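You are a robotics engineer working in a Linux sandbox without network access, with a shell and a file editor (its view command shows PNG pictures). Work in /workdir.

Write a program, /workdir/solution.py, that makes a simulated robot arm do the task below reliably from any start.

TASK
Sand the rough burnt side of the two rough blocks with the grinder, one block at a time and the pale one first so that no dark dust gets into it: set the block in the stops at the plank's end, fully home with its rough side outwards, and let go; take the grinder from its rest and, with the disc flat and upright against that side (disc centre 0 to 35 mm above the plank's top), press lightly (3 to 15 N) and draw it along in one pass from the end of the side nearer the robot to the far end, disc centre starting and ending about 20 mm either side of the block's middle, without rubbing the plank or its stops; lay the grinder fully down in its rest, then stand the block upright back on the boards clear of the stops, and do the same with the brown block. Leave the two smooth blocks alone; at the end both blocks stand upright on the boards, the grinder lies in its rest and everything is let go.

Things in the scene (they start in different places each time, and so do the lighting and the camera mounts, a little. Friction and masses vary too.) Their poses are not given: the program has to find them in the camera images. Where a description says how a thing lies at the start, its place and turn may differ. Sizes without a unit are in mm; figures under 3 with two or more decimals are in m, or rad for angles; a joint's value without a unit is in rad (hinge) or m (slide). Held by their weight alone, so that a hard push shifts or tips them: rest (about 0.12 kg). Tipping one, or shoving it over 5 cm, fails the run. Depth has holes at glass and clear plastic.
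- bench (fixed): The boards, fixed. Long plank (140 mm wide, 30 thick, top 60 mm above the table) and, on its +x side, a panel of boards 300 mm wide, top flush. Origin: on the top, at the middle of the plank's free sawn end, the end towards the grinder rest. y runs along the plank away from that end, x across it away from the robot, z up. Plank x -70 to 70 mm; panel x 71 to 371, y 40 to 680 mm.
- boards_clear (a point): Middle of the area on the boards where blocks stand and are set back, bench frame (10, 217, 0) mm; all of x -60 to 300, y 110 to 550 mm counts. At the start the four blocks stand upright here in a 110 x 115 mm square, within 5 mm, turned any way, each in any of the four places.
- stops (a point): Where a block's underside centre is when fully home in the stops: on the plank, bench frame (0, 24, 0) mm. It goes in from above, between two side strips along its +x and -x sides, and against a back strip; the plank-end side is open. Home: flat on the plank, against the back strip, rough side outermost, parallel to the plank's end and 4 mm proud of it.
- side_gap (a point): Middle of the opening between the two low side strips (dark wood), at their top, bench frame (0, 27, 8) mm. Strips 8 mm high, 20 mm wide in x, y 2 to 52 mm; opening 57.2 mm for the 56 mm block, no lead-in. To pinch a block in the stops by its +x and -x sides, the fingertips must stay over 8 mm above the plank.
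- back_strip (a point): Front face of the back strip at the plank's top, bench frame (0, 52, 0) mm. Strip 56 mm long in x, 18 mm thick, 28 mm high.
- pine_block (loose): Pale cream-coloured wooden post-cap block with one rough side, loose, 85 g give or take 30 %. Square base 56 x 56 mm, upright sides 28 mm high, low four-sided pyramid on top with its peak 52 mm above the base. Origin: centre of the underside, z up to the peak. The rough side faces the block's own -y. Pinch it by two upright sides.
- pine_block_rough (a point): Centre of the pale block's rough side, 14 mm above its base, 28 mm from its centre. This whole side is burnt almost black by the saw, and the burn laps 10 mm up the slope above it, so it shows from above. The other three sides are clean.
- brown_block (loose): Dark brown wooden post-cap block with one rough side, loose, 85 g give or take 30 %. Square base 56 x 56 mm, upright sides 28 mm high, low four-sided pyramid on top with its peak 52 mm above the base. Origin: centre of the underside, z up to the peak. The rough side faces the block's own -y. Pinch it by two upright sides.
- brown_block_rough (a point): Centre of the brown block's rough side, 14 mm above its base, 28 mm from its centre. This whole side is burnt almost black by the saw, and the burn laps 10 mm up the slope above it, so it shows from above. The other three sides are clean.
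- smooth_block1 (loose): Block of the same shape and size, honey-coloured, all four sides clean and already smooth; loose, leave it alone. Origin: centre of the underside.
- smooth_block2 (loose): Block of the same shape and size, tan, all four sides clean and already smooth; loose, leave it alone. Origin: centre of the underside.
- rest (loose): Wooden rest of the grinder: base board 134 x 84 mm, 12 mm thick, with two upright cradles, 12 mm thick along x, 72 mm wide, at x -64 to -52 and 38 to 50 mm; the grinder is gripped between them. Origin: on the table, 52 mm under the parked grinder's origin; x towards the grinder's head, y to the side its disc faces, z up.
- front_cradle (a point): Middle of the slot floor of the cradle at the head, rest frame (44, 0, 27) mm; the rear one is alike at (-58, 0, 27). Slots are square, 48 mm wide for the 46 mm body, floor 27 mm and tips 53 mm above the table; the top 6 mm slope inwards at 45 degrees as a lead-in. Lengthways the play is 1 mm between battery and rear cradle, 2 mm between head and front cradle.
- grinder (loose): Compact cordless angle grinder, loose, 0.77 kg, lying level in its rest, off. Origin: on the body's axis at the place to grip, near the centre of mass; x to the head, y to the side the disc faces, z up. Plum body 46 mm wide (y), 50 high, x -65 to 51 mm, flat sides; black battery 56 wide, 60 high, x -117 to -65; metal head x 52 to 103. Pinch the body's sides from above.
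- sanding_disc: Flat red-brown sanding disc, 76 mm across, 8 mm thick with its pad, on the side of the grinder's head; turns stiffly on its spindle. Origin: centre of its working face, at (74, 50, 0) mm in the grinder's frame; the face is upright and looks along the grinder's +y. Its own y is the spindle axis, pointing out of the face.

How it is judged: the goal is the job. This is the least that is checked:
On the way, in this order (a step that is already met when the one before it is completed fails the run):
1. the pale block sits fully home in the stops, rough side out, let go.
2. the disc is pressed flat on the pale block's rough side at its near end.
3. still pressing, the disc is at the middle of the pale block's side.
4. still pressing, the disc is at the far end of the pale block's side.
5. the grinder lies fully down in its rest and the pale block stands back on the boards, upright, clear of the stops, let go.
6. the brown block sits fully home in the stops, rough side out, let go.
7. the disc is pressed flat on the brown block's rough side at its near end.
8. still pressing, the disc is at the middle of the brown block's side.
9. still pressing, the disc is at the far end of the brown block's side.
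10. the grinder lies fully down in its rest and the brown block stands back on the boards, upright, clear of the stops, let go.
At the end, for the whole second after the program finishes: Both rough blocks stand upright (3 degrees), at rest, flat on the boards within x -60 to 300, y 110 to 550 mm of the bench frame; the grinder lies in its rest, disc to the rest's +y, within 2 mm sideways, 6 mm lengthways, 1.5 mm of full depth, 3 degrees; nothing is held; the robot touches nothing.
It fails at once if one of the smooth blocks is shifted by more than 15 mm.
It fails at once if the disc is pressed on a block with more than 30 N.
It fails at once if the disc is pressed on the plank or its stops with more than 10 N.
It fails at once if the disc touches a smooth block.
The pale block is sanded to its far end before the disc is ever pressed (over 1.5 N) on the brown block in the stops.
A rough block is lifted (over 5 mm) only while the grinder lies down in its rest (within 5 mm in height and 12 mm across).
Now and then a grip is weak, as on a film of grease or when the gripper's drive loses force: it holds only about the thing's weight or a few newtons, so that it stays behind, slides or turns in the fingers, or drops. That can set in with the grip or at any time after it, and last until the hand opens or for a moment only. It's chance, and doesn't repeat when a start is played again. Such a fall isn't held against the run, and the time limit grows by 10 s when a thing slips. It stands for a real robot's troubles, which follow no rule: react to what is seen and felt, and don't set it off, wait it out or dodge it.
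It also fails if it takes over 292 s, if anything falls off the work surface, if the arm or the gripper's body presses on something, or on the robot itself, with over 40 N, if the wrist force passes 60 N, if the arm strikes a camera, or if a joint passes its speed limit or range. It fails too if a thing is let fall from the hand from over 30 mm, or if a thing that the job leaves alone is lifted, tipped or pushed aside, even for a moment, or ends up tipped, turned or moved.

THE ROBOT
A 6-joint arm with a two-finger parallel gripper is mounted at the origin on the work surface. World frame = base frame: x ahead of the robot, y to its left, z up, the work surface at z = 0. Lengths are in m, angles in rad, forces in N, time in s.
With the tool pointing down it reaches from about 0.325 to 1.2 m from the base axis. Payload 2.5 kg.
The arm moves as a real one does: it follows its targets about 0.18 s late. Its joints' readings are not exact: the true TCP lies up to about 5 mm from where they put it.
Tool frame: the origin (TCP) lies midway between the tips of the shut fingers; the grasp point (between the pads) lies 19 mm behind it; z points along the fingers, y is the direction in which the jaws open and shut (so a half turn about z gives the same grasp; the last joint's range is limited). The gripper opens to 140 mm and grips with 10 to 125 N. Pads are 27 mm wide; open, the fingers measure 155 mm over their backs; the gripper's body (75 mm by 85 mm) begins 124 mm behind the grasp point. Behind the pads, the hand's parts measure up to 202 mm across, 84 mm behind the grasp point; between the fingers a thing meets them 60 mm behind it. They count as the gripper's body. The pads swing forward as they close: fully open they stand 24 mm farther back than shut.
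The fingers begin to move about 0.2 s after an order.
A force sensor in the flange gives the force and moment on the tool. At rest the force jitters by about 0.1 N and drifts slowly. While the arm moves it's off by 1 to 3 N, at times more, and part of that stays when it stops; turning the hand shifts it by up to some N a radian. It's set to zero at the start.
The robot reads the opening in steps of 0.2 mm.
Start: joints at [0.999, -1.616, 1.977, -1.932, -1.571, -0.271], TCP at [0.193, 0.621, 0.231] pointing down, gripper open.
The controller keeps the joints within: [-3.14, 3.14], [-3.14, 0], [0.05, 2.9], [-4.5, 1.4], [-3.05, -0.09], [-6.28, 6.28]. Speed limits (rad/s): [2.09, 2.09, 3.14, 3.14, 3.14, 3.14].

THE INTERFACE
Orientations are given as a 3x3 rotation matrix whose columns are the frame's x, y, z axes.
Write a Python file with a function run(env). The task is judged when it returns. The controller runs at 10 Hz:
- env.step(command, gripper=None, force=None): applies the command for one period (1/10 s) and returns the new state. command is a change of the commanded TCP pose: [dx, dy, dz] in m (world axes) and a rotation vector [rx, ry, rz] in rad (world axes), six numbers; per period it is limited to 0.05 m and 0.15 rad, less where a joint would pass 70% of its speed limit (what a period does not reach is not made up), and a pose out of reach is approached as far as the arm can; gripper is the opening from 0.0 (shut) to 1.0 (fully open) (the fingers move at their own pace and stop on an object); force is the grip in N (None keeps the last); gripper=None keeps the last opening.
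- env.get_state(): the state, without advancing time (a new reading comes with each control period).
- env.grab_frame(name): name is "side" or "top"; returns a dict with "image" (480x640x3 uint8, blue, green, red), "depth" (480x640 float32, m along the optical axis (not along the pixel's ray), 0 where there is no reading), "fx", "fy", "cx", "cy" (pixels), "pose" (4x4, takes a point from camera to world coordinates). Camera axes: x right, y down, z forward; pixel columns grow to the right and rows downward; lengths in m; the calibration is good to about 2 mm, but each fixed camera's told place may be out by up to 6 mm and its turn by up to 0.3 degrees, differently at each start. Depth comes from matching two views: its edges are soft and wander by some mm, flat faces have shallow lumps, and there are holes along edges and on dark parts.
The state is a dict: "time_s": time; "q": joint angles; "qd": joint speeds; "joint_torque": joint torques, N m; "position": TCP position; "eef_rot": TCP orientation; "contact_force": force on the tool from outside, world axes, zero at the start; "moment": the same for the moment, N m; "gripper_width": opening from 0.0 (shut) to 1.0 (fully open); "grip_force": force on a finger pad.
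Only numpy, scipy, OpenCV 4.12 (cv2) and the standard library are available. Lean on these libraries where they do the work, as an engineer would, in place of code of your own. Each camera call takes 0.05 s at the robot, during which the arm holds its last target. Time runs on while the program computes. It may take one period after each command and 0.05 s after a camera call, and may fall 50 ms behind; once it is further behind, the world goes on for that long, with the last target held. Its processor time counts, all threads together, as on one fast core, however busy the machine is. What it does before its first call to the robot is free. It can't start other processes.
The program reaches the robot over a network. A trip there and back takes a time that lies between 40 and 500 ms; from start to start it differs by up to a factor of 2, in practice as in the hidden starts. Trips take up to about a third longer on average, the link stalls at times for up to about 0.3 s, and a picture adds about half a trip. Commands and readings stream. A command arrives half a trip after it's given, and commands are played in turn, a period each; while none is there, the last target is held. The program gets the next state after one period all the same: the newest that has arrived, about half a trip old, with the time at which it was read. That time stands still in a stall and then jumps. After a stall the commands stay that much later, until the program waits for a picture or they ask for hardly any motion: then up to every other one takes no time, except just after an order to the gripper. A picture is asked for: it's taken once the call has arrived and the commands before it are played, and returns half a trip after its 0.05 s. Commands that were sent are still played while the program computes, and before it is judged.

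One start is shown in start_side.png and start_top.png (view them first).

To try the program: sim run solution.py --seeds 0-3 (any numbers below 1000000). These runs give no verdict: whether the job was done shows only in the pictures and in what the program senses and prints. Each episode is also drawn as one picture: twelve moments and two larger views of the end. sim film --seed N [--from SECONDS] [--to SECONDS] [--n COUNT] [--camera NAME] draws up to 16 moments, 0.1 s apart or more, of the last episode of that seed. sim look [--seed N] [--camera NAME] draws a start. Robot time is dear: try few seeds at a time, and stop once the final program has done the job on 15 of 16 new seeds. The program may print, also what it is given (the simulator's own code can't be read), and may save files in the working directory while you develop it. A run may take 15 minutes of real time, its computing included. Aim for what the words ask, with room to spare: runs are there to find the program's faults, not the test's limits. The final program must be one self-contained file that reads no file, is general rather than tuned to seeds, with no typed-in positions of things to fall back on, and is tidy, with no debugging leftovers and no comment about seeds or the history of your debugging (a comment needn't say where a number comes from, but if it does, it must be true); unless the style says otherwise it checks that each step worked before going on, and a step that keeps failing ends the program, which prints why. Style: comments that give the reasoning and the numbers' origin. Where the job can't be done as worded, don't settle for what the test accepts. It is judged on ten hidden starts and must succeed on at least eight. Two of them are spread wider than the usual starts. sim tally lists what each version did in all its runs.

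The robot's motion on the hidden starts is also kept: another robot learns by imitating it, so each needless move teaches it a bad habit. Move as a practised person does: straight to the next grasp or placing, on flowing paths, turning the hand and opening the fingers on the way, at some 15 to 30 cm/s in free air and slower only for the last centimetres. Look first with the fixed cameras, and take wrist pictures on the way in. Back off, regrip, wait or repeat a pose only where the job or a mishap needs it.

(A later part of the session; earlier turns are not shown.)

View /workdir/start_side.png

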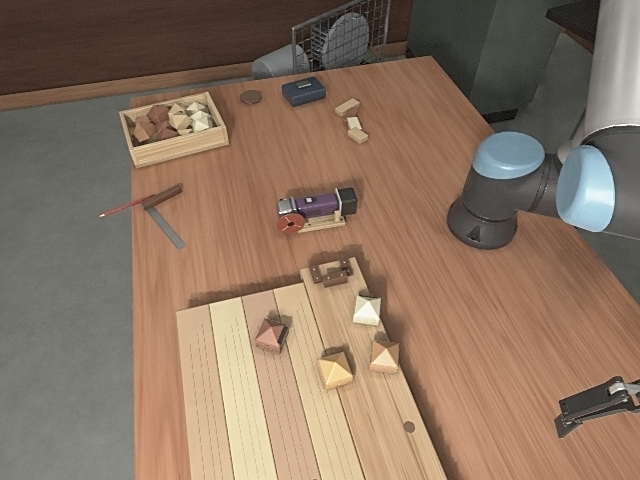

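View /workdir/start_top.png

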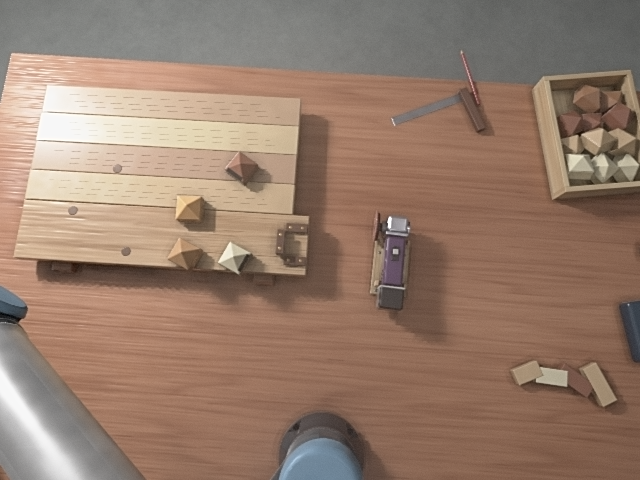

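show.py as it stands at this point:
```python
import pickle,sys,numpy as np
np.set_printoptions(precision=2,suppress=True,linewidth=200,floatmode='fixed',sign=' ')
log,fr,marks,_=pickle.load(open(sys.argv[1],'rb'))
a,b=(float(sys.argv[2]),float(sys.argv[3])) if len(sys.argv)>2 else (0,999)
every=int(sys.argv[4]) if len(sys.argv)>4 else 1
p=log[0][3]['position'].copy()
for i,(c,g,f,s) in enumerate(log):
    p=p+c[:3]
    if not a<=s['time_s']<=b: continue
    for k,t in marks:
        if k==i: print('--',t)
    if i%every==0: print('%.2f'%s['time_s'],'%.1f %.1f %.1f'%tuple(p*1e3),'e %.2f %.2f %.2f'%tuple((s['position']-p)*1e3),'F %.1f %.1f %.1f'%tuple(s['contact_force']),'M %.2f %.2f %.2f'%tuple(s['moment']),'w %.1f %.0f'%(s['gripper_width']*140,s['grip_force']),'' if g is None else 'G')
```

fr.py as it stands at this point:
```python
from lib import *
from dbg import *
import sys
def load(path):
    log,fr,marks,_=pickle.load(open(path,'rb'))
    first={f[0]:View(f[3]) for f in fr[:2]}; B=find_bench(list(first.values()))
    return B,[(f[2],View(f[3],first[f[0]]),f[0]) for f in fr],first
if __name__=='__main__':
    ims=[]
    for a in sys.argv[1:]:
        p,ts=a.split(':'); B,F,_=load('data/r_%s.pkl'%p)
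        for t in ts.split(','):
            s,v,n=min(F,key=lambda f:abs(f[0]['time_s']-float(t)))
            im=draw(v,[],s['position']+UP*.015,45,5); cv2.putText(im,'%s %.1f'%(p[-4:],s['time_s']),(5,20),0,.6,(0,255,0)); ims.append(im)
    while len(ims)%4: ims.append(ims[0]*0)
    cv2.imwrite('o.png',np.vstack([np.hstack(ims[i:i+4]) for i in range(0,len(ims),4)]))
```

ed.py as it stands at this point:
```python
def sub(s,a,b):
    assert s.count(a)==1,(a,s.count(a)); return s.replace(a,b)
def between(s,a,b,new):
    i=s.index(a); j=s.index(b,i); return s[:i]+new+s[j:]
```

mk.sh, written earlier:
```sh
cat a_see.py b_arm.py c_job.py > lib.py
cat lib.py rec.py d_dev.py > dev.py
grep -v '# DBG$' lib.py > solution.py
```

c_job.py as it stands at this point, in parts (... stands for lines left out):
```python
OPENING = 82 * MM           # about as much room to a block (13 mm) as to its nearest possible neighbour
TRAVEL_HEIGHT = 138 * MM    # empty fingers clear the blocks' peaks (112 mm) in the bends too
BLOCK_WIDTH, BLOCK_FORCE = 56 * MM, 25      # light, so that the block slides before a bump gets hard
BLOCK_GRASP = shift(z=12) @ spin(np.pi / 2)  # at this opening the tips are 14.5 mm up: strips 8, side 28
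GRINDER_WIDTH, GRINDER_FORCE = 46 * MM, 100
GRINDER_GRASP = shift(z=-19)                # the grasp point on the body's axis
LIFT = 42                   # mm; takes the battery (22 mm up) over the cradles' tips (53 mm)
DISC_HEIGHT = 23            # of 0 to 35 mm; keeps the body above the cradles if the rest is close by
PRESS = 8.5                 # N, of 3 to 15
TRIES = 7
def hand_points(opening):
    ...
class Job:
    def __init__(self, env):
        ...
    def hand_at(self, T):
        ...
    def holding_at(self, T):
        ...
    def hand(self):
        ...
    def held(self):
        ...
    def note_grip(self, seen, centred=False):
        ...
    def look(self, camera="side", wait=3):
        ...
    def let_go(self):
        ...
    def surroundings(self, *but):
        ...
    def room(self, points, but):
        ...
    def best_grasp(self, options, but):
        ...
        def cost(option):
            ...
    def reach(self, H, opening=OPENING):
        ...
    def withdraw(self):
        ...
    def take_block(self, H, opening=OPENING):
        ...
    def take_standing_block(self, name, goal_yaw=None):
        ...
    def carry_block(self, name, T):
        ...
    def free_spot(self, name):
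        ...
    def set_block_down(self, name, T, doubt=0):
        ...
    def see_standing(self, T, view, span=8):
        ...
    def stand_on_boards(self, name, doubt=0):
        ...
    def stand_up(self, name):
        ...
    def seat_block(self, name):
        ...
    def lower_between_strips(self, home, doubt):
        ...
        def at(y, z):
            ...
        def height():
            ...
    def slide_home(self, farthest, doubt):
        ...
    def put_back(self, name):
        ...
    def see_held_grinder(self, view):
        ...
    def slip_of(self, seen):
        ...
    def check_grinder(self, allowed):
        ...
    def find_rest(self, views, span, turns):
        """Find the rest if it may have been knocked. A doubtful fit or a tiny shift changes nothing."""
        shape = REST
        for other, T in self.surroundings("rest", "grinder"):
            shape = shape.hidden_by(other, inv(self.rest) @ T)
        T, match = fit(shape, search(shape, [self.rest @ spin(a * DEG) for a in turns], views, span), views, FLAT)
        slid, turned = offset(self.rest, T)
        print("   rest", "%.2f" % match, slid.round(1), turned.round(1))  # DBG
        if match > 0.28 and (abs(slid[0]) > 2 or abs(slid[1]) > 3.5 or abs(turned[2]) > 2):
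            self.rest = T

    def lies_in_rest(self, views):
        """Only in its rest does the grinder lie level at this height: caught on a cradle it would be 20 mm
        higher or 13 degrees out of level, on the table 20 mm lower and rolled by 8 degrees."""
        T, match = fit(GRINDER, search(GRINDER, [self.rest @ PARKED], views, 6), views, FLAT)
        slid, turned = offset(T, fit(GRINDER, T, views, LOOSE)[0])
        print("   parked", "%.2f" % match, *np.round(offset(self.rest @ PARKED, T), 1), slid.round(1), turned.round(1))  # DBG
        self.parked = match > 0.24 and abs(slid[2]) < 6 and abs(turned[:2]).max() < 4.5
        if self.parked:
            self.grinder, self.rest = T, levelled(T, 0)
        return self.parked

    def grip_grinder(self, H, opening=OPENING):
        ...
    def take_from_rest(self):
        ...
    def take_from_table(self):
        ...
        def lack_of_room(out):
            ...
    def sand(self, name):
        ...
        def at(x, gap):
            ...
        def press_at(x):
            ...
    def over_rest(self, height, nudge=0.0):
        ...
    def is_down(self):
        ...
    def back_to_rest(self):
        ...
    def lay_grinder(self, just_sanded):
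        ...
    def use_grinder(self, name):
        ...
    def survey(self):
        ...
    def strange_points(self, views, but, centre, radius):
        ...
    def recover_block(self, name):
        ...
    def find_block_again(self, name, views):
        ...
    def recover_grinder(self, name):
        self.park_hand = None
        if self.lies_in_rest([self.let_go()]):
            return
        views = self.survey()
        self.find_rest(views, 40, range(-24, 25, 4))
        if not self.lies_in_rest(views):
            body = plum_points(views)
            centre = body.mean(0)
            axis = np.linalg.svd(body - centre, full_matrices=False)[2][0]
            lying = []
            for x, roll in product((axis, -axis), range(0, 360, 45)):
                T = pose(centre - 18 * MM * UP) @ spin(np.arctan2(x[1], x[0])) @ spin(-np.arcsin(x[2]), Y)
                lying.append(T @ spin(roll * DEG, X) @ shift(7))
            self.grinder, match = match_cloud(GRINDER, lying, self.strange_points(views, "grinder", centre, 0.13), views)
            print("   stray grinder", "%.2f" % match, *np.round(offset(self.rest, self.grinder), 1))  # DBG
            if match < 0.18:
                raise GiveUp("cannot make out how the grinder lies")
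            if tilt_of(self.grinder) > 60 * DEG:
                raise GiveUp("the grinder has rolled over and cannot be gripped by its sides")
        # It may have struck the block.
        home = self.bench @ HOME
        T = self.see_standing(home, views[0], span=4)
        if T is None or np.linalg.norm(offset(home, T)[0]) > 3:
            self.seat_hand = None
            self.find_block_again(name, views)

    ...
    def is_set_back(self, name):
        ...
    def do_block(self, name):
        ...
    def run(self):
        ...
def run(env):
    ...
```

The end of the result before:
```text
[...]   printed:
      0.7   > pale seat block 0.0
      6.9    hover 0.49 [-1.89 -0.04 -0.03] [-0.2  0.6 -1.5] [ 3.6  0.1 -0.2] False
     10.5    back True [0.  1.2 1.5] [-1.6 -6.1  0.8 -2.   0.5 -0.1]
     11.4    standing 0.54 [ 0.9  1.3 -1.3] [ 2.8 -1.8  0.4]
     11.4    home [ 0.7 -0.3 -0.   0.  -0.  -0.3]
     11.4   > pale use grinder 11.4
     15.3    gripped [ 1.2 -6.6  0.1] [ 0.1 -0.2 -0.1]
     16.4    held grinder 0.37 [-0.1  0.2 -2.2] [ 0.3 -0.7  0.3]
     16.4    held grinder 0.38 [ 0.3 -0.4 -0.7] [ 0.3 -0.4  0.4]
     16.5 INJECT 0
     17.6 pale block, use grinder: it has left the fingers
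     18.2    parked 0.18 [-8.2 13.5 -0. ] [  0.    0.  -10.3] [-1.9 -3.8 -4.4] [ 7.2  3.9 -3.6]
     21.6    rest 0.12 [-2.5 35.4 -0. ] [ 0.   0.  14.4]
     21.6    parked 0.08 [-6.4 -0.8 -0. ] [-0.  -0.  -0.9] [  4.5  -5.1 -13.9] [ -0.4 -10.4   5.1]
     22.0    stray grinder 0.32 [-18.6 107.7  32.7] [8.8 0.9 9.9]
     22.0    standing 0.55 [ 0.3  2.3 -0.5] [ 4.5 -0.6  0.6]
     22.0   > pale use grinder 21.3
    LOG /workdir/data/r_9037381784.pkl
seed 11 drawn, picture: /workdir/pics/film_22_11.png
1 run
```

```bash
cd /workdir; sim film --seed 11 --from 16.4 --to 17.9 --n 8 --camera side; sim film --seed 9 --from 23.3 --to 27.5 --n 12 --camera side; python3 show.py data/r_9008632380.pkl 23.3 27 2 | cut -c1-110; python3 - <<'E'
from fr import *
ims=[]
for p in ('9008632380','9037381784'):
    B,F,_=load('data/r_%s.pkl'%p)
    ims.append(np.hstack([draw(v,[],apply(B,(-.02,-.12 if p[2]=='0' else -.24,-.03)),80,4) for s,v,n in F[-3:]]))
cv2.imwrite('o.png',np.vstack(ims))
E
ls -t pics | head -2
```

View /workdir/o.png

```text
picture: /workdir/pics/part_2_11.png
picture: /workdir/pics/part_3_9.png
23.45 395.6 -177.5 65.3 e -3.14 -0.48 -0.18 F -4.2 -2.6 -9.1 M -2.37 0.15 -0.39 w 43.4 99 
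-- INJECT 0
23.65 400.2 -177.2 65.3 e -6.41 -0.72 -0.16 F -5.2 -3.8 -8.1 M -2.58 0.49 -0.39 w 43.4 99 
23.85 406.1 -176.9 65.3 e -8.77 -0.68 -0.12 F -4.2 3.4 -1.2 M 0.02 -0.06 -0.00 w 51.1 0 
24.05 406.5 -184.6 65.3 e -4.36 7.82 -0.35 F -5.3 4.4 -3.9 M 0.18 0.42 -0.04 w 52.1 2 
24.25 406.7 -186.8 65.3 e -1.18 7.22 -0.24 F -5.9 6.9 -1.1 M 0.78 0.58 0.01 w 52.1 3 G
24.45 406.7 -186.8 65.3 e -0.41 1.73 -0.29 F -4.2 6.6 -2.5 M 0.59 0.32 0.04 w 52.1 2 
--    held grinder 0.22 [ -1.8  -0.4 -14.1] [ -0.3 -15.4   0.4]
-- pale block: no pass made with this grip; laying the grinder down for a new one
25.00 406.8 -188.3 68.2 e 0.09 1.49 -2.64 F -6.3 10.2 9.3 M 1.82 0.75 0.06 w 45.4 95 
25.21 407.4 -199.8 91.0 e -0.81 12.68 -24.72 F -3.2 6.5 -5.3 M 0.46 -0.09 0.04 w 45.3 94 
-- INJECT 1
25.41 418.5 -210.3 111.6 e -12.04 17.54 -33.95 F -4.8 4.6 -8.6 M 0.13 0.01 0.01 w 45.1 95 
25.61 447.2 -212.5 114.9 e -35.76 8.08 -14.77 F -5.0 3.8 0.4 M -0.02 0.12 0.02 w 51.8 0 
25.81 447.2 -212.5 114.9 e -14.80 1.07 -2.05 F -4.2 3.7 -0.5 M -0.01 -0.23 0.00 w 51.9 0 
26.27 447.2 -212.5 114.9 e -0.10 0.02 -0.02 F -4.4 4.3 -0.6 M 0.04 -0.23 0.02 w 51.9 0 G
--    held grinder 0.17 [  9.6  -0.  -37.2] [ -0.2 -59.6  -0. ]
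26.54 447.2 -212.5 113.9 e 0.01 -0.00 1.01 F -4.3 4.5 -0.6 M 0.03 -0.23 0.02 w 47.9 0 
-- pale block, use grinder: it has left the fingers
26.75 447.2 -212.5 113.4 e 0.01 -0.00 0.95 F -4.7 4.5 -0.7 M 0.04 -0.23 0.02 w 31.9 0 G
part_3_9.png
part_2_11.png
```

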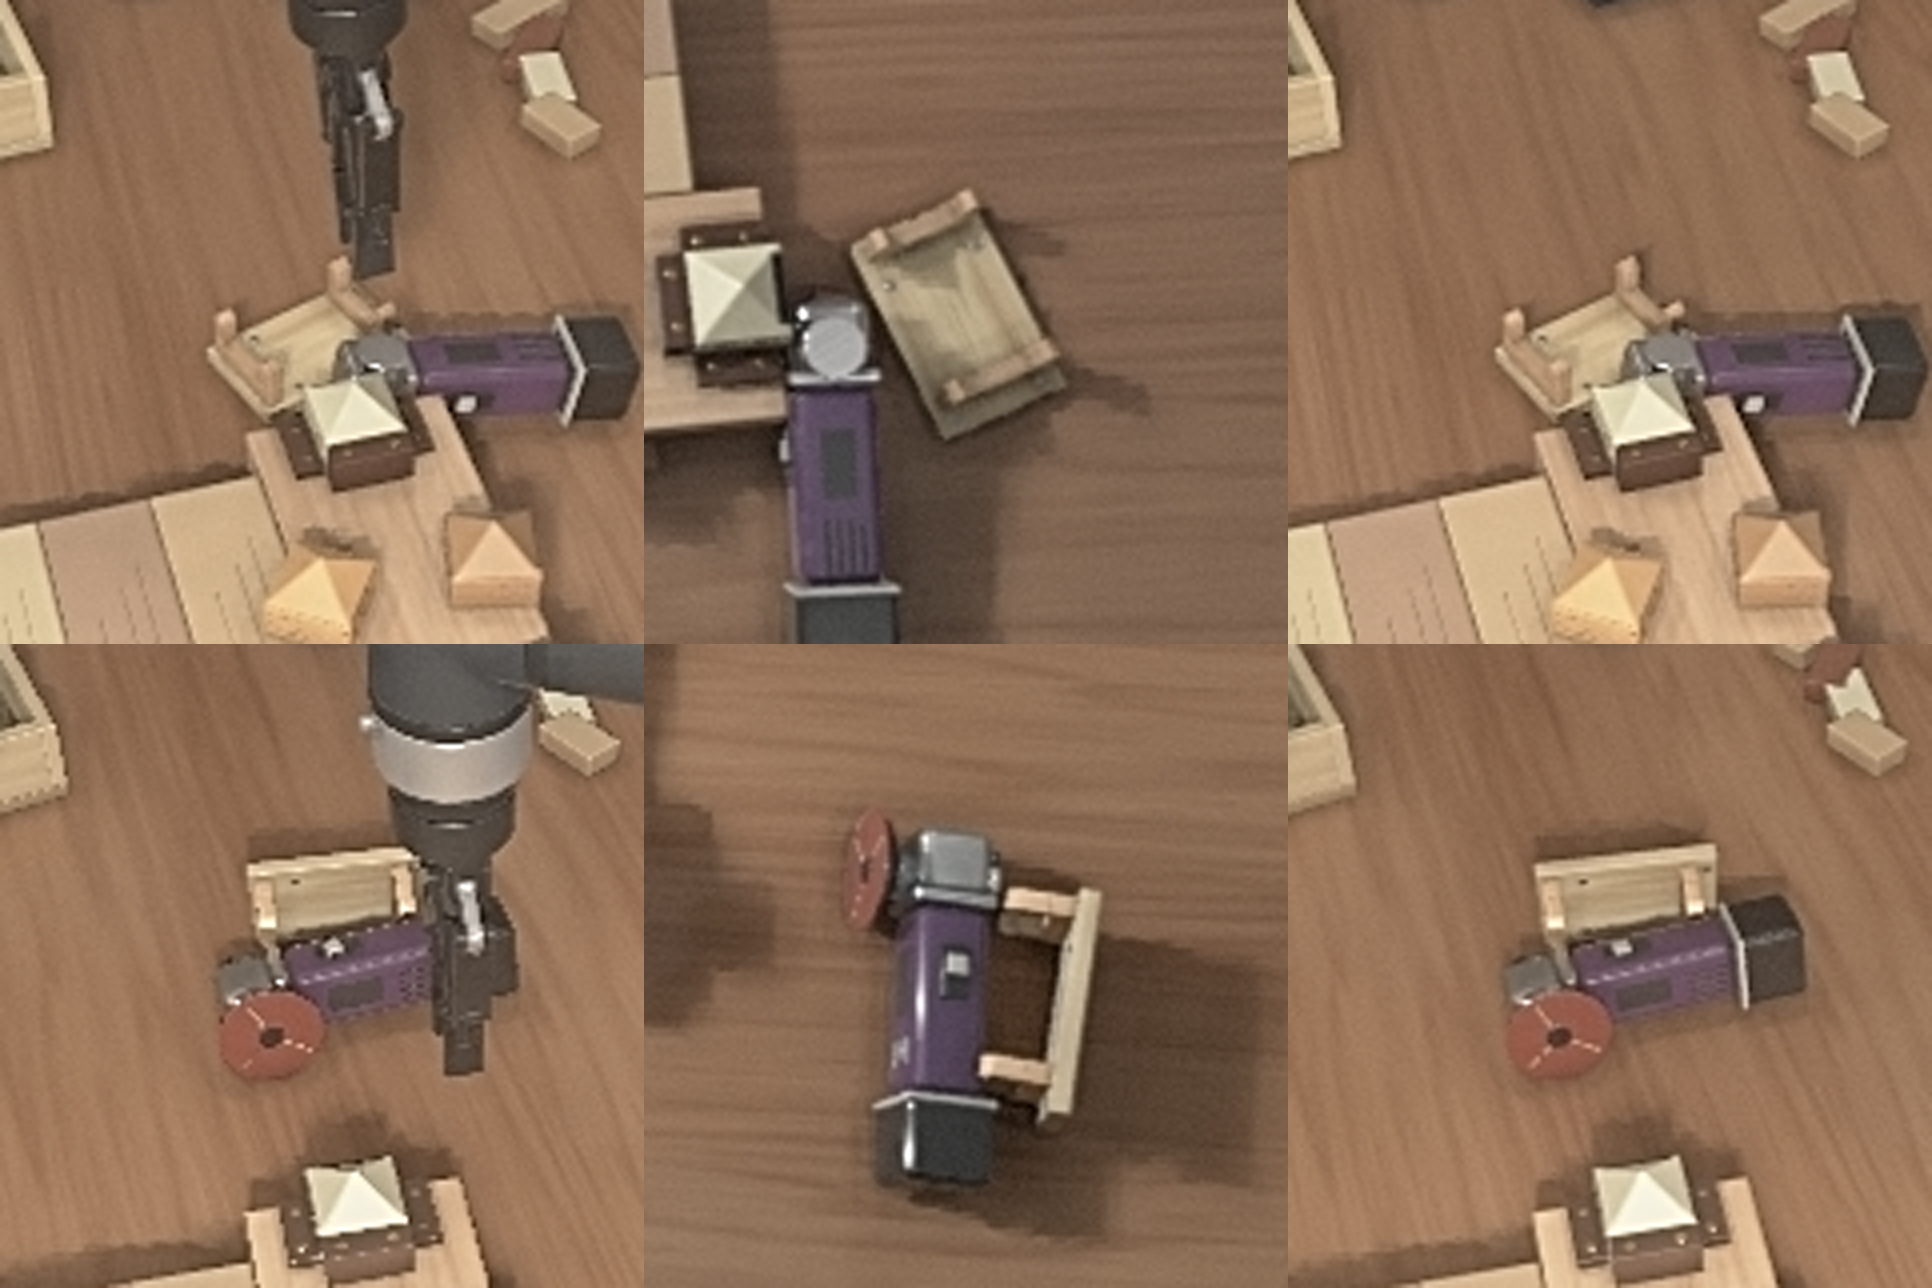

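```bash
cd /workdir; python3 - <<'E'
from ed import *
s=open('c_job.py').read()
s=sub(s,'''A doubtful fit or a tiny shift changes nothing."""''','''A doubtful fit or a tiny shift changes nothing.
        Returns whether it was seen standing at all."""''')
s=sub(s,"            self.rest = T\n\n    def lies_in_rest","            self.rest = T\n        return match > 0.18\n\n    def lies_in_rest")
s=sub(s,"        self.find_rest(views, 40, range(-24, 25, 4))\n        if not self.lies_in_rest(views):\n","""        standing = self.find_rest(views, 40, range(-24, 25, 4))
        if not self.lies_in_rest(views):
            if not standing:
                raise GiveUp("the grinder has knocked its rest over or away")
""")
open('c_job.py','w').write(s)
E
sh mk.sh; sim run dev.py --seeds 20-27 > b1.txt; grep -E "^seed.*(ran|stopped)|peaks|block[:,]|Stopped|Both|strip|cradle|stray|Error|LOG" b1.txt | cut -c1-150
```

```text
seed 20: ran (78.45 s, 0.37 s of it while the program computed)
  peaks (forces smoothed over 0.04 s; joint_speed as a share of its limit): {'wrist_N': 16.36, 'joint_speed': 0.46}
     23.7 pale block: pass made with 6.1 to 9.6 N
     52.8 brown block, use grinder: the grip is weak
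     62.0 brown block: pass made with 5.7 to 9.5 N
     77.0 Both blocks are sanded and set back; the grinder lies in its rest.
    LOG /workdir/data/r_9152275310.pkl
seed 21: ran (74.13 s, 0.36 s of it while the program computed)
  peaks (forces smoothed over 0.04 s; joint_speed as a share of its limit): {'wrist_N': 18.17, 'joint_speed': 0.54}
     22.2 pale block: pass made with 5.8 to 8.5 N
     43.4    strip 0.0 8.8 [-1.8  0.2 11.3] [17.  2.]
     58.2 brown block: pass made with 6.6 to 9.0 N
     72.7 Both blocks are sanded and set back; the grinder lies in its rest.
    LOG /workdir/data/r_9149054676.pkl
seed 22: ran (71.98 s, 0.37 s of it while the program computed)
  peaks (forces smoothed over 0.04 s; joint_speed as a share of its limit): {'wrist_N': 15.76, 'joint_speed': 0.36}
     10.4    strip 0.0 7.8 [-4.   1.  13.1] [43. -7.]
     24.1 pale block: pass made with 5.7 to 8.5 N
     56.9 brown block: pass made with 5.5 to 8.3 N
     70.6 Both blocks are sanded and set back; the grinder lies in its rest.
    LOG /workdir/data/r_9147769404.pkl
seed 23: ran (74.02 s, 0.42 s of it while the program computed)
  peaks (forces smoothed over 0.04 s; joint_speed as a share of its limit): {'wrist_N': 22.25, 'joint_speed': 0.53}
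     24.8 pale block: pass made with 5.9 to 8.4 N
     57.8 brown block: pass made with 6.3 to 8.4 N
     72.6 Both blocks are sanded and set back; the grinder lies in its rest.
    LOG /workdir/data/r_9151027641.pkl
seed 24: ran (93.42 s, 0.41 s of it while the program computed)
  peaks (forces smoothed over 0.04 s; joint_speed as a share of its limit): {'wrist_N': 15.8, 'joint_speed': 0.57}
     24.5 pale block: pass made with 6.5 to 9.8 N
     56.4 brown block: no pass made with this grip; laying the grinder down for a new one
     76.2 brown block: pass made with 5.2 to 8.3 N
     92.0 Both blocks are sanded and set back; the grinder lies in its rest.
    LOG /workdir/data/r_9236551899.pkl
seed 25: ran (74.19 s, 0.33 s of it while the program computed)
  peaks (forces smoothed over 0.04 s; joint_speed as a share of its limit): {'wrist_N': 20.81, 'joint_speed': 0.56}
     22.9 pale block: pass made with 6.8 to 9.6 N
     58.4 brown block: pass made with 6.2 to 9.7 N
     72.8 Both blocks are sanded and set back; the grinder lies in its rest.
    LOG /workdir/data/r_9214756655.pkl
seed 26: ran (77.95 s, 0.4 s of it while the program computed)
  peaks (forces smoothed over 0.04 s; joint_speed as a share of its limit): {'wrist_N': 14.97, 'joint_speed': 0.55}
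     24.5 pale block: pass made with 6.5 to 8.5 N
     60.8 brown block: pass made with 6.7 to 8.3 N
     76.5 Both blocks are sanded and set back; the grinder lies in its rest.
    LOG /workdir/data/r_9225079015.pkl
seed 27: ran (82.48 s, 0.37 s of it while the program computed)
  peaks (forces smoothed over 0.04 s; joint_speed as a share of its limit): {'wrist_N': 25.42, 'joint_speed': 0.56}
     23.3 pale block: pass made with 5.3 to 8.4 N
     40.7 brown block, seat block: it has left the fingers
     50.8    strip 0.0 6.4 [-4.7  2.3 14.2] [-16. -13.]
     52.7    strip 0.8 6.4 [-9.5  5.9 19.9] [  1. -20.]
     66.2 brown block: pass made with 5.6 to 8.4 N
     81.0 Both blocks are sanded and set back; the grinder lies in its rest.
    LOG /workdir/data/r_9234325799.pkl
```

```bash
cd /workdir; sed -n '/^seed 24: ran/,/LOG/p' b1.txt | sed -n '28,60p'; sed -n '/^seed 27: ran/,/LOG/p' b1.txt | sed -n '18,36p'; python3 show.py data/r_9234325799.pkl 48.5 56 2| cut -c1-110;  python3 show.py data/r_9236551899.pkl 54 58 2| cut -c1-110; grep -h -E "home \[|parked|hover|contact" b1.txt | awk '{$1="";print}' | sort | cut -c1-120
```

```text
     56.4    held grinder 0.41 [ -0.5   0.  -12.9] [-0.1  0.2 -0.1]
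     56.4 brown block: no pass made with this grip; laying the grinder down for a new one
     57.5    held grinder 0.38 [-0.1  0.1 -1.9] [ 0.1 -1.2 -0. ]
     64.6    laid -0.0007 [-2.9  3.6 14.6  1.5  0.9 -0.1]
     65.2    parked 0.31 [ 0.2  0.3 -0. ] [ 0.   0.  -0.7] [-0.  -0.4 -1. ] [0.9 0.2 0. ]
     65.2   > brown use grinder 65.2
     67.9    gripped [ 0.1 -1.2 -0.1] [-0.1  0.1 -0. ]
     69.1    held grinder 0.36 [-0.9  0.2 -1.4] [ 0.3  0.2 -0.1]
     69.1    held grinder 0.36 [-0.  -0.1 -1.1] [ 0.3 -0.3 -0.1]
     71.6    held grinder 0.37 [ 1.6 -0.2  0.8] [-0.1 -0.1  0.9]
     73.6    contact gap 0.5
     76.2 brown block: pass made with 5.2 to 8.3 N
     78.6    held grinder 0.37 [ 0.1  0.2 -0.2] [ 0.1 -0.3  0.5]
     82.6    laid 0.0002 [-0.6  1.3  9.1  0.4  0.3 -0. ]
     83.2    parked 0.32 [ 1.1 -0.5 -0. ] [ 0.  -0.   0.7] [ 0.1 -0.5 -1.6] [ 1.5 -0.2  0.2]
     83.2   > brown put back 83.2
     91.0    standing 0.53 [0.3 0.1 0.3] [ 0.  -0.5 -0. ]
     92.0 Both blocks are sanded and set back; the grinder lies in its rest.
    LOG /workdir/data/r_9236551899.pkl
     29.5    parked 0.33 [ 0.2 -1.   0. ] [ 0.  -0.  -0.2] [0.2 0.8 1. ] [-0.2 -0.2  0.2]
     29.5   > pale put back 29.5
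     37.2    standing 0.55 [0.2 1.1 0.3] [ 1.9 -0.4  0.1]
     37.2   > brown seat block 37.2
     40.7 brown block, seat block: it has left the fingers
     41.4    standing 0.50 [-0.1 -1.2 -1.8] [-0.9  1.9 -0.3]
     41.4   > brown seat block 41.4
     46.0    hover 0.49 [ 0.71 -2.42  0.01] [0.3 0.2 0.8] [-2.   0.   0.2] True
     50.8    strip 0.0 6.4 [-4.7  2.3 14.2] [-16. -13.]
     52.7    strip 0.8 6.4 [-9.5  5.9 19.9] [  1. -20.]
     54.1    back True [ 0.8 -1.1  7.1] [-4.6 -4.6 -0.6 -1.7  1.6  0.2]
     55.2    standing 0.47 [ 1.7 -0.7  1.2] [-1.9 -2.2  0.8]
     55.2    home [ 0.5 -1.5  0.   0.  -0.  -0.1]
     55.2   > brown use grinder 55.2
     58.7    gripped [0.3 0.3 0.2] [-0.  -0.1 -0.1]
     59.9    held grinder 0.37 [-0.2 -0.  -0.5] [0.1 0.2 0. ]
     59.9    held grinder 0.37 [-0.  -0.1 -0.2] [ 0.1  0.1 -0. ]
     61.6    held grinder 0.38 [ 0.8  0.  -1.3] [-0.2 -1.7  0.6]
     63.6    contact gap 0.6
48.60 486.9 -89.0 80.0 e -0.05 0.04 1.00 F -7.5 2.5 -0.5 M 0.08 0.24 -0.05 w 53.9 32 
48.81 486.9 -89.0 79.3 e -0.07 0.03 1.02 F -7.5 1.9 -0.5 M 0.07 0.25 -0.05 w 53.9 32 
49.01 486.9 -89.0 78.7 e -0.07 0.03 1.01 F -8.0 2.5 -0.4 M 0.07 0.27 -0.06 w 53.9 32 
49.21 486.9 -89.0 78.1 e -0.06 0.03 1.02 F -7.6 1.9 -0.3 M 0.06 0.26 -0.05 w 53.9 32 
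49.41 486.9 -89.0 77.5 e 0.19 -0.12 1.21 F -9.0 3.1 5.9 M 0.27 0.68 -0.05 w 53.9 33 
49.61 486.9 -89.0 77.9 e 0.34 -0.24 0.53 F -14.3 5.5 16.2 M 1.08 2.59 0.08 w 53.9 33 
49.81 486.9 -89.0 77.9 e 0.36 -0.26 0.52 F -13.6 5.1 15.3 M 0.95 2.51 0.09 w 53.9 33 
50.01 486.9 -89.0 77.9 e 0.35 -0.24 0.53 F -12.9 4.7 14.0 M 0.80 2.23 0.10 w 53.9 33 
50.20 486.9 -89.0 79.2 e 0.34 -0.25 -0.75 F -12.8 4.6 13.9 M 0.78 2.20 0.10 w 53.9 33 
50.41 486.9 -89.0 79.2 e 0.27 -0.25 -0.61 F -10.1 1.2 6.2 M -0.40 1.14 0.06 w 53.9 33 
50.61 486.9 -89.0 79.2 e 0.01 -0.01 -0.16 F -8.1 2.0 0.2 M 0.05 0.27 -0.05 w 53.9 32 
50.80 486.9 -89.0 79.2 e -0.06 0.03 -0.07 F -8.2 2.2 -0.4 M 0.06 0.27 -0.05 w 53.9 32 
--    strip 0.0 6.4 [-4.7  2.3 14.2] [-16. -13.]
51.00 487.7 -89.1 79.2 e -0.87 0.07 -0.08 F -8.3 2.0 -0.4 M 0.08 0.28 -0.05 w 53.9 32 
51.21 487.7 -89.1 78.2 e -0.48 0.06 0.80 F -10.0 2.1 -0.0 M 0.05 0.94 -0.01 w 53.9 32 
51.40 487.7 -89.1 78.1 e -0.31 0.03 0.65 F -15.1 4.3 8.6 M 0.69 2.76 0.10 w 53.9 33 
51.61 487.7 -89.1 78.1 e -0.16 -0.05 0.29 F -21.6 7.5 21.7 M 1.76 5.28 0.23 w 53.9 34 
51.81 487.7 -89.1 78.1 e -0.15 -0.05 0.31 F -21.0 7.1 20.5 M 1.61 5.08 0.23 w 53.9 34 
52.01 487.7 -89.1 78.1 e -0.17 -0.05 0.29 F -20.9 7.1 20.2 M 1.58 5.04 0.22 w 53.9 34 
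52.20 487.7 -89.1 79.1 e -0.17 -0.05 -0.74 F -20.9 6.9 20.2 M 1.58 5.05 0.22 w 53.9 34 
52.41 487.7 -89.1 79.1 e -0.31 -0.07 -0.41 F -13.1 0.6 2.9 M -0.43 2.24 0.08 w 53.9 32 
52.61 487.7 -89.1 79.1 e -0.39 -0.01 -0.25 F -11.6 0.9 0.4 M -0.30 1.68 0.02 w 53.9 32 
--    strip 0.8 6.4 [-9.5  5.9 19.9] [  1. -20.]
52.81 487.8 -88.7 79.1 e -0.38 -0.36 -0.22 F -11.4 0.9 0.4 M -0.28 1.61 0.02 w 53.9 32 
53.01 487.8 -88.0 79.1 e -0.39 -1.00 -0.19 F -11.6 0.6 0.6 M -0.33 1.67 0.02 w 53.9 32 
53.21 487.8 -87.8 79.1 e -0.39 -0.69 -0.19 F -11.4 0.6 0.9 M -0.33 1.70 0.02 w 53.9 32 
53.40 487.8 -87.2 79.1 e -0.41 -0.87 -0.20 F -11.5 0.6 0.6 M -0.35 1.72 0.02 w 53.9 32 
53.61 487.8 -86.8 79.1 e -0.39 -0.78 -0.19 F -12.1 0.7 0.7 M -0.35 1.77 0.02 w 53.9 32 
53.81 487.8 -86.2 79.1 e -0.39 -0.87 -0.18 F -12.3 0.6 0.8 M -0.38 1.80 0.02 w 53.9 32 
54.00 487.9 -85.8 79.1 e -0.40 -0.90 -0.18 F -12.2 -1.0 -0.1 M -1.01 1.74 0.07 w 53.9 32 
--    back True [ 0.8 -1.1  7.1] [-4.6 -4.6 -0.6 -1.7  1.6  0.2]
54.21 487.8 -86.1 78.7 e -0.35 -0.33 0.28 F -12.6 -4.2 -0.4 M -2.17 1.97 0.15 w 53.9 32 
54.41 487.8 -86.1 77.9 e -0.34 -0.39 1.06 F -13.1 -4.1 0.5 M -2.17 2.19 0.19 w 53.9 32 
54.61 487.8 -86.1 78.2 e -0.26 -0.34 0.33 F -17.2 0.8 11.9 M -0.49 3.81 0.18 w 53.9 33 
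54.80 487.8 -86.1 78.2 e -0.17 -0.28 0.14 F -20.8 3.8 18.5 M 0.43 5.11 0.19 w 53.9 34 
--    standing 0.47 [ 1.7 -0.7  1.2] [-1.9 -2.2  0.8]
--    home [ 0.5 -1.5  0.   0.  -0.  -0.1]
--   > brown use grinder 55.2
55.31 487.8 -86.2 81.7 e -0.01 0.02 -3.47 F -7.8 2.2 0.2 M 0.08 0.26 -0.05 w 82.0 0 G
55.50 487.8 -86.2 108.9 e -0.10 0.15 -30.15 F -7.5 1.8 -0.3 M 0.07 0.24 -0.05 w 82.0 0 
55.71 487.0 -99.3 133.4 e 0.68 13.20 -41.73 F -7.5 3.0 -1.7 M 0.08 0.26 -0.06 w 82.0 0 
55.91 485.2 -128.3 138.0 e 2.68 37.89 -19.72 F -7.5 3.8 1.0 M 0.20 0.25 -0.06 w 82.0 0 
54.19 441.1 -352.3 33.0 e -0.04 0.11 15.15 F 1.9 -3.1 -0.4 M -0.02 -0.03 -0.08 w 82.0 0 
54.38 441.1 -352.3 33.0 e -0.03 0.05 5.07 F 2.4 -2.8 -0.2 M -0.02 -0.03 -0.08 w 82.0 0 G
54.58 441.1 -352.3 33.0 e -0.06 0.07 0.66 F 2.4 -2.7 0.6 M -0.02 -0.04 -0.05 w 82.0 0 G
54.79 441.1 -352.3 33.0 e -0.02 0.03 0.05 F 2.5 -2.9 0.4 M -0.02 -0.05 -0.07 w 49.3 0 
--    gripped [ 1.1  0.5 -0.1] [ 0.  -0.2  0.7]
55.27 441.1 -352.3 36.4 e 0.32 -0.55 -2.88 F 0.2 -2.3 9.7 M 0.29 0.48 -0.08 w 43.6 100 
55.48 441.1 -352.3 61.3 e -0.00 -0.01 -27.49 F 1.8 -3.1 -5.9 M -0.11 -0.12 -0.08 w 43.6 99 
55.67 441.1 -352.3 75.0 e -0.36 0.48 -29.48 F 1.2 -3.1 -6.5 M -0.06 0.03 -0.08 w 42.5 99 
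55.87 441.1 -352.3 75.0 e -0.18 0.29 -9.54 F 1.4 -3.1 -6.9 M -0.04 0.04 -0.06 w 42.0 106 
56.36 441.1 -352.3 75.0 e -0.36 0.55 -0.63 F 1.5 -3.2 -8.3 M -0.02 0.07 -0.07 w 42.0 106 
--    held grinder 0.41 [ -0.5   0.  -12.9] [-0.1  0.2 -0.1]
-- brown block: no pass made with this grip; laying the grinder down for a new one
56.62 441.1 -352.4 83.2 e -0.44 0.67 -8.78 F 1.6 -3.2 -8.1 M -0.02 0.05 -0.08 w 42.0 106 
56.83 441.7 -353.4 89.1 e -1.11 1.77 -12.02 F 1.9 -2.4 -9.2 M 0.00 0.08 -0.06 w 42.0 106 
57.02 441.7 -353.4 89.1 e -0.75 1.18 -4.45 F 1.9 -2.7 -7.0 M -0.02 0.05 -0.06 w 42.0 106 
57.52 441.7 -353.4 89.1 e -0.35 0.56 -0.61 F 2.2 -2.1 -7.9 M -0.02 0.07 -0.04 w 42.0 106 
--    held grinder 0.38 [-0.1  0.1 -1.9] [ 0.1 -1.2 -0. ]
57.72 441.7 -353.4 89.1 e -0.36 0.57 -0.59 F 2.0 -2.3 -7.9 M -0.01 0.07 -0.04 w 42.0 106 
57.92 441.7 -353.4 89.1 e -0.37 0.57 -0.61 F 2.2 -2.0 -8.1 M -0.02 0.06 -0.04 w 42.0 106 
 contact gap -0.0
 contact gap -0.1
 contact gap -0.3
 contact gap -0.5
 contact gap -0.9
 contact gap -1.2
 contact gap -1.5
 contact gap -1.5
 contact gap -2.0
 contact gap -2.6
 contact gap 0.0
 contact gap 0.1
 contact gap 0.2
 contact gap 0.5
 contact gap 0.6
 contact gap 1.1
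 home [ 0. -1.3 0. 0. 0. -0.3]
 home [ 0.1 -0. 0. 0. 0. -0.3]
 home [ 0.1 -0.5 -0. 0. 0. -0.8]
 home [ 0.1 -0.5 -0. 0. 0. 0.1]
 home [ 0.1 -1. -0. 0. -0. -0.5]
 home [ 0.3 -0.8 -0. -0. 0. 0.1]
 home [ 0.4 -0.1 0. 0. -0. 0.4]
 home [ 0.4 -0.8 0. 0. 0. -0.7]
 home [ 0.5 -0.4 0. 0. -0. 0.2]
 home [ 0.5 -1. 0. 0. -0. -0.3]
 home [ 0.5 -1.5 0. 0. -0. -0.1]
 home [ 0.6 -0.9 0. -0. 0. 0.4]
 home [ 0.6 -1.5 0. 0. -0. 0.5]
 home [ 0.8 -0.7 0. -0. -0. 0.6]
 home [ 0.9 -0.9 0. -0. -0. 1.3]
 home [-0. -0.7 0. 0. 0. -0.7]
 hover 0.37 [-0.87 -1.01 -0.05] [-0.1 -0.4 -0.7] [ 0.7 0. -0.3] False
 hover 0.41 [ 0.19 1.22 -0.02] [-0.2 0.1 -1.2] [ 1.9 -0. -0.1] False
 hover 0.41 [-2.37 0.62 0. ] [ 0. 1.4 -0.7] [3.8 0. 0. ] False
 hover 0.44 [ 0.11 -0.75 0.01] [0.3 0.6 0.8] [-0.3 -0.1 0. ] False
 hover 0.45 [0.47 0.49 0.02] [-0. 1.1 -0.8] [ 3.6 -0. -0.1] False
 hover 0.46 [ 0.34 0.63 -0.03] [-0. -0.4 -0.4] [-0.5 -0. -0.3] False
 hover 0.46 [-2.93 -1.81 0.02] [-0.2 1.4 -1.2] [ 4.8 -0. -0.2] False
 hover 0.49 [ -4.92 -11.04 0.02] [0. 1.5 0.9] [ 1. -0.1 -0.4] False
 hover 0.49 [ 0.71 -2.42 0.01] [0.3 0.2 0.8] [-2. 0. 0.2] True
 hover 0.49 [-1.93 3.46 -0.04] [-0.2 -2.1 -0.9] [-2.3 -0. -0. ] False
 hover 0.50 [ 0.04 -0.92 0.03] [0.2 0.9 0.5] [ 1.1 -0. 0.1] False
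 hover 0.50 [0.16 0.9 0.03] [ 0. 0.5 -0.1] [ 1.2 -0. 0. ] False
 hover 0.52 [-4.18 4.39 -0. ] [-0. -0.1 -0.6] [ 0.8 -0. 0.1] False
 hover 0.53 [-1.26 -1.34 0.01] [-0. 2.1 -0.3] [ 4.3 -0.1 -0.3] False
 hover 0.54 [ -2.19 -12.93 -0.01] [-0.2 0.8 -0.9] [ 2.8 -0. -0.3] False
 hover 0.60 [-2.85 -3.46 0.03] [0.4 2.2 1. ] [ 2.4 -0.1 0. ] False
 parked 0.31 [ 0.2 -0.4 0. ] [ 0. -0. -0.3] [ 0.5 1. -0.3] [ 1.4 -1.2 0.9]
 parked 0.31 [ 0.2 -0.6 0. ] [ 0. -0. -0.2] [ 0.5 1.1 -0.4] [ 1.5 -1.2 1.1]
 parked 0.31 [ 0.2 0.3 -0. ] [ 0. 0. -0.7] [-0. -0.4 -1. ] [0.9 0.2 0. ]
 parked 0.31 [-0.3 -0.5 0. ] [ 0. -0. -0.3] [0.4 0.9 0.6] [-0.2 -1.1 0.3]
 parked 0.31 [-0.6 -1. -0. ] [-0. 0. -0.4] [-0.1 -0.8 -1.7] [ 0.3 -0.2 -0.3]
 parked 0.32 [ 1.1 -0.5 -0. ] [ 0. -0. 0.7] [ 0.1 -0.5 -1.6] [ 1.5 -0.2 0.2]
 parked 0.32 [-0. -0.9 0. ] [-0. 0. -0.1] [0. 0.6 0.8] [-0.4 -0. -0.1]
 parked 0.32 [-0.1 -1.2 0. ] [ 0. -0. -0.2] [ 0.9 0.6 -0.1] [ 0.3 -1.2 1.1]
 parked 0.32 [-0.2 -0.6 -0. ] [ 0. -0. -0.1] [0.7 0.4 0.1] [ 0.9 -0.9 0.5]
 parked 0.32 [-1.3 -2.2 0. ] [-0. 0. -0.1] [-0. -0.7 0.8] [-1.1 0.4 0.1]
 parked 0.33 [ 0.2 -1. 0. ] [ 0. -0. -0.2] [0.2 0.8 1. ] [-0.2 -0.2 0.2]
 parked 0.33 [-0.3 -0.2 -0. ] [ 0. -0. -0.2] [-0. 0.4 -0.9] [ 0.3 -1.4 0.1]
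 parked 0.34 [ 0.2 -1.8 -0. ] [ 0. -0. 0.3] [ 0.8 -0.2 -0.6] [ 0. -1.3 1.1]
 parked 0.34 [-0.3 -1.4 -0. ] [ 0. -0. -0.2] [ 0.1 -0.2 -0.5] [-0.4 -1.1 0.3]
 parked 0.35 [ 0.3 -1.2 -0. ] [ 0. -0. -0.2] [0.3 0. 0.2] [-0.7 -1.2 0.5]
 parked 0.35 [ 0.5 -4.2 0. ] [ 0. -0. 0.3] [0.1 0.8 1. ] [ 0.2 -0.1 0.3]
 parked 0.36 [ 0.1 -3.6 0. ] [ 0. -0. -0.4] [0.1 0.4 0.4] [ 0. -0.2 0.2]
 parked 0.36 [ 0.2 0. -0. ] [ 0. -0. 0.2] [0.4 0.2 0. ] [ 0.1 -1. 0.5]
```

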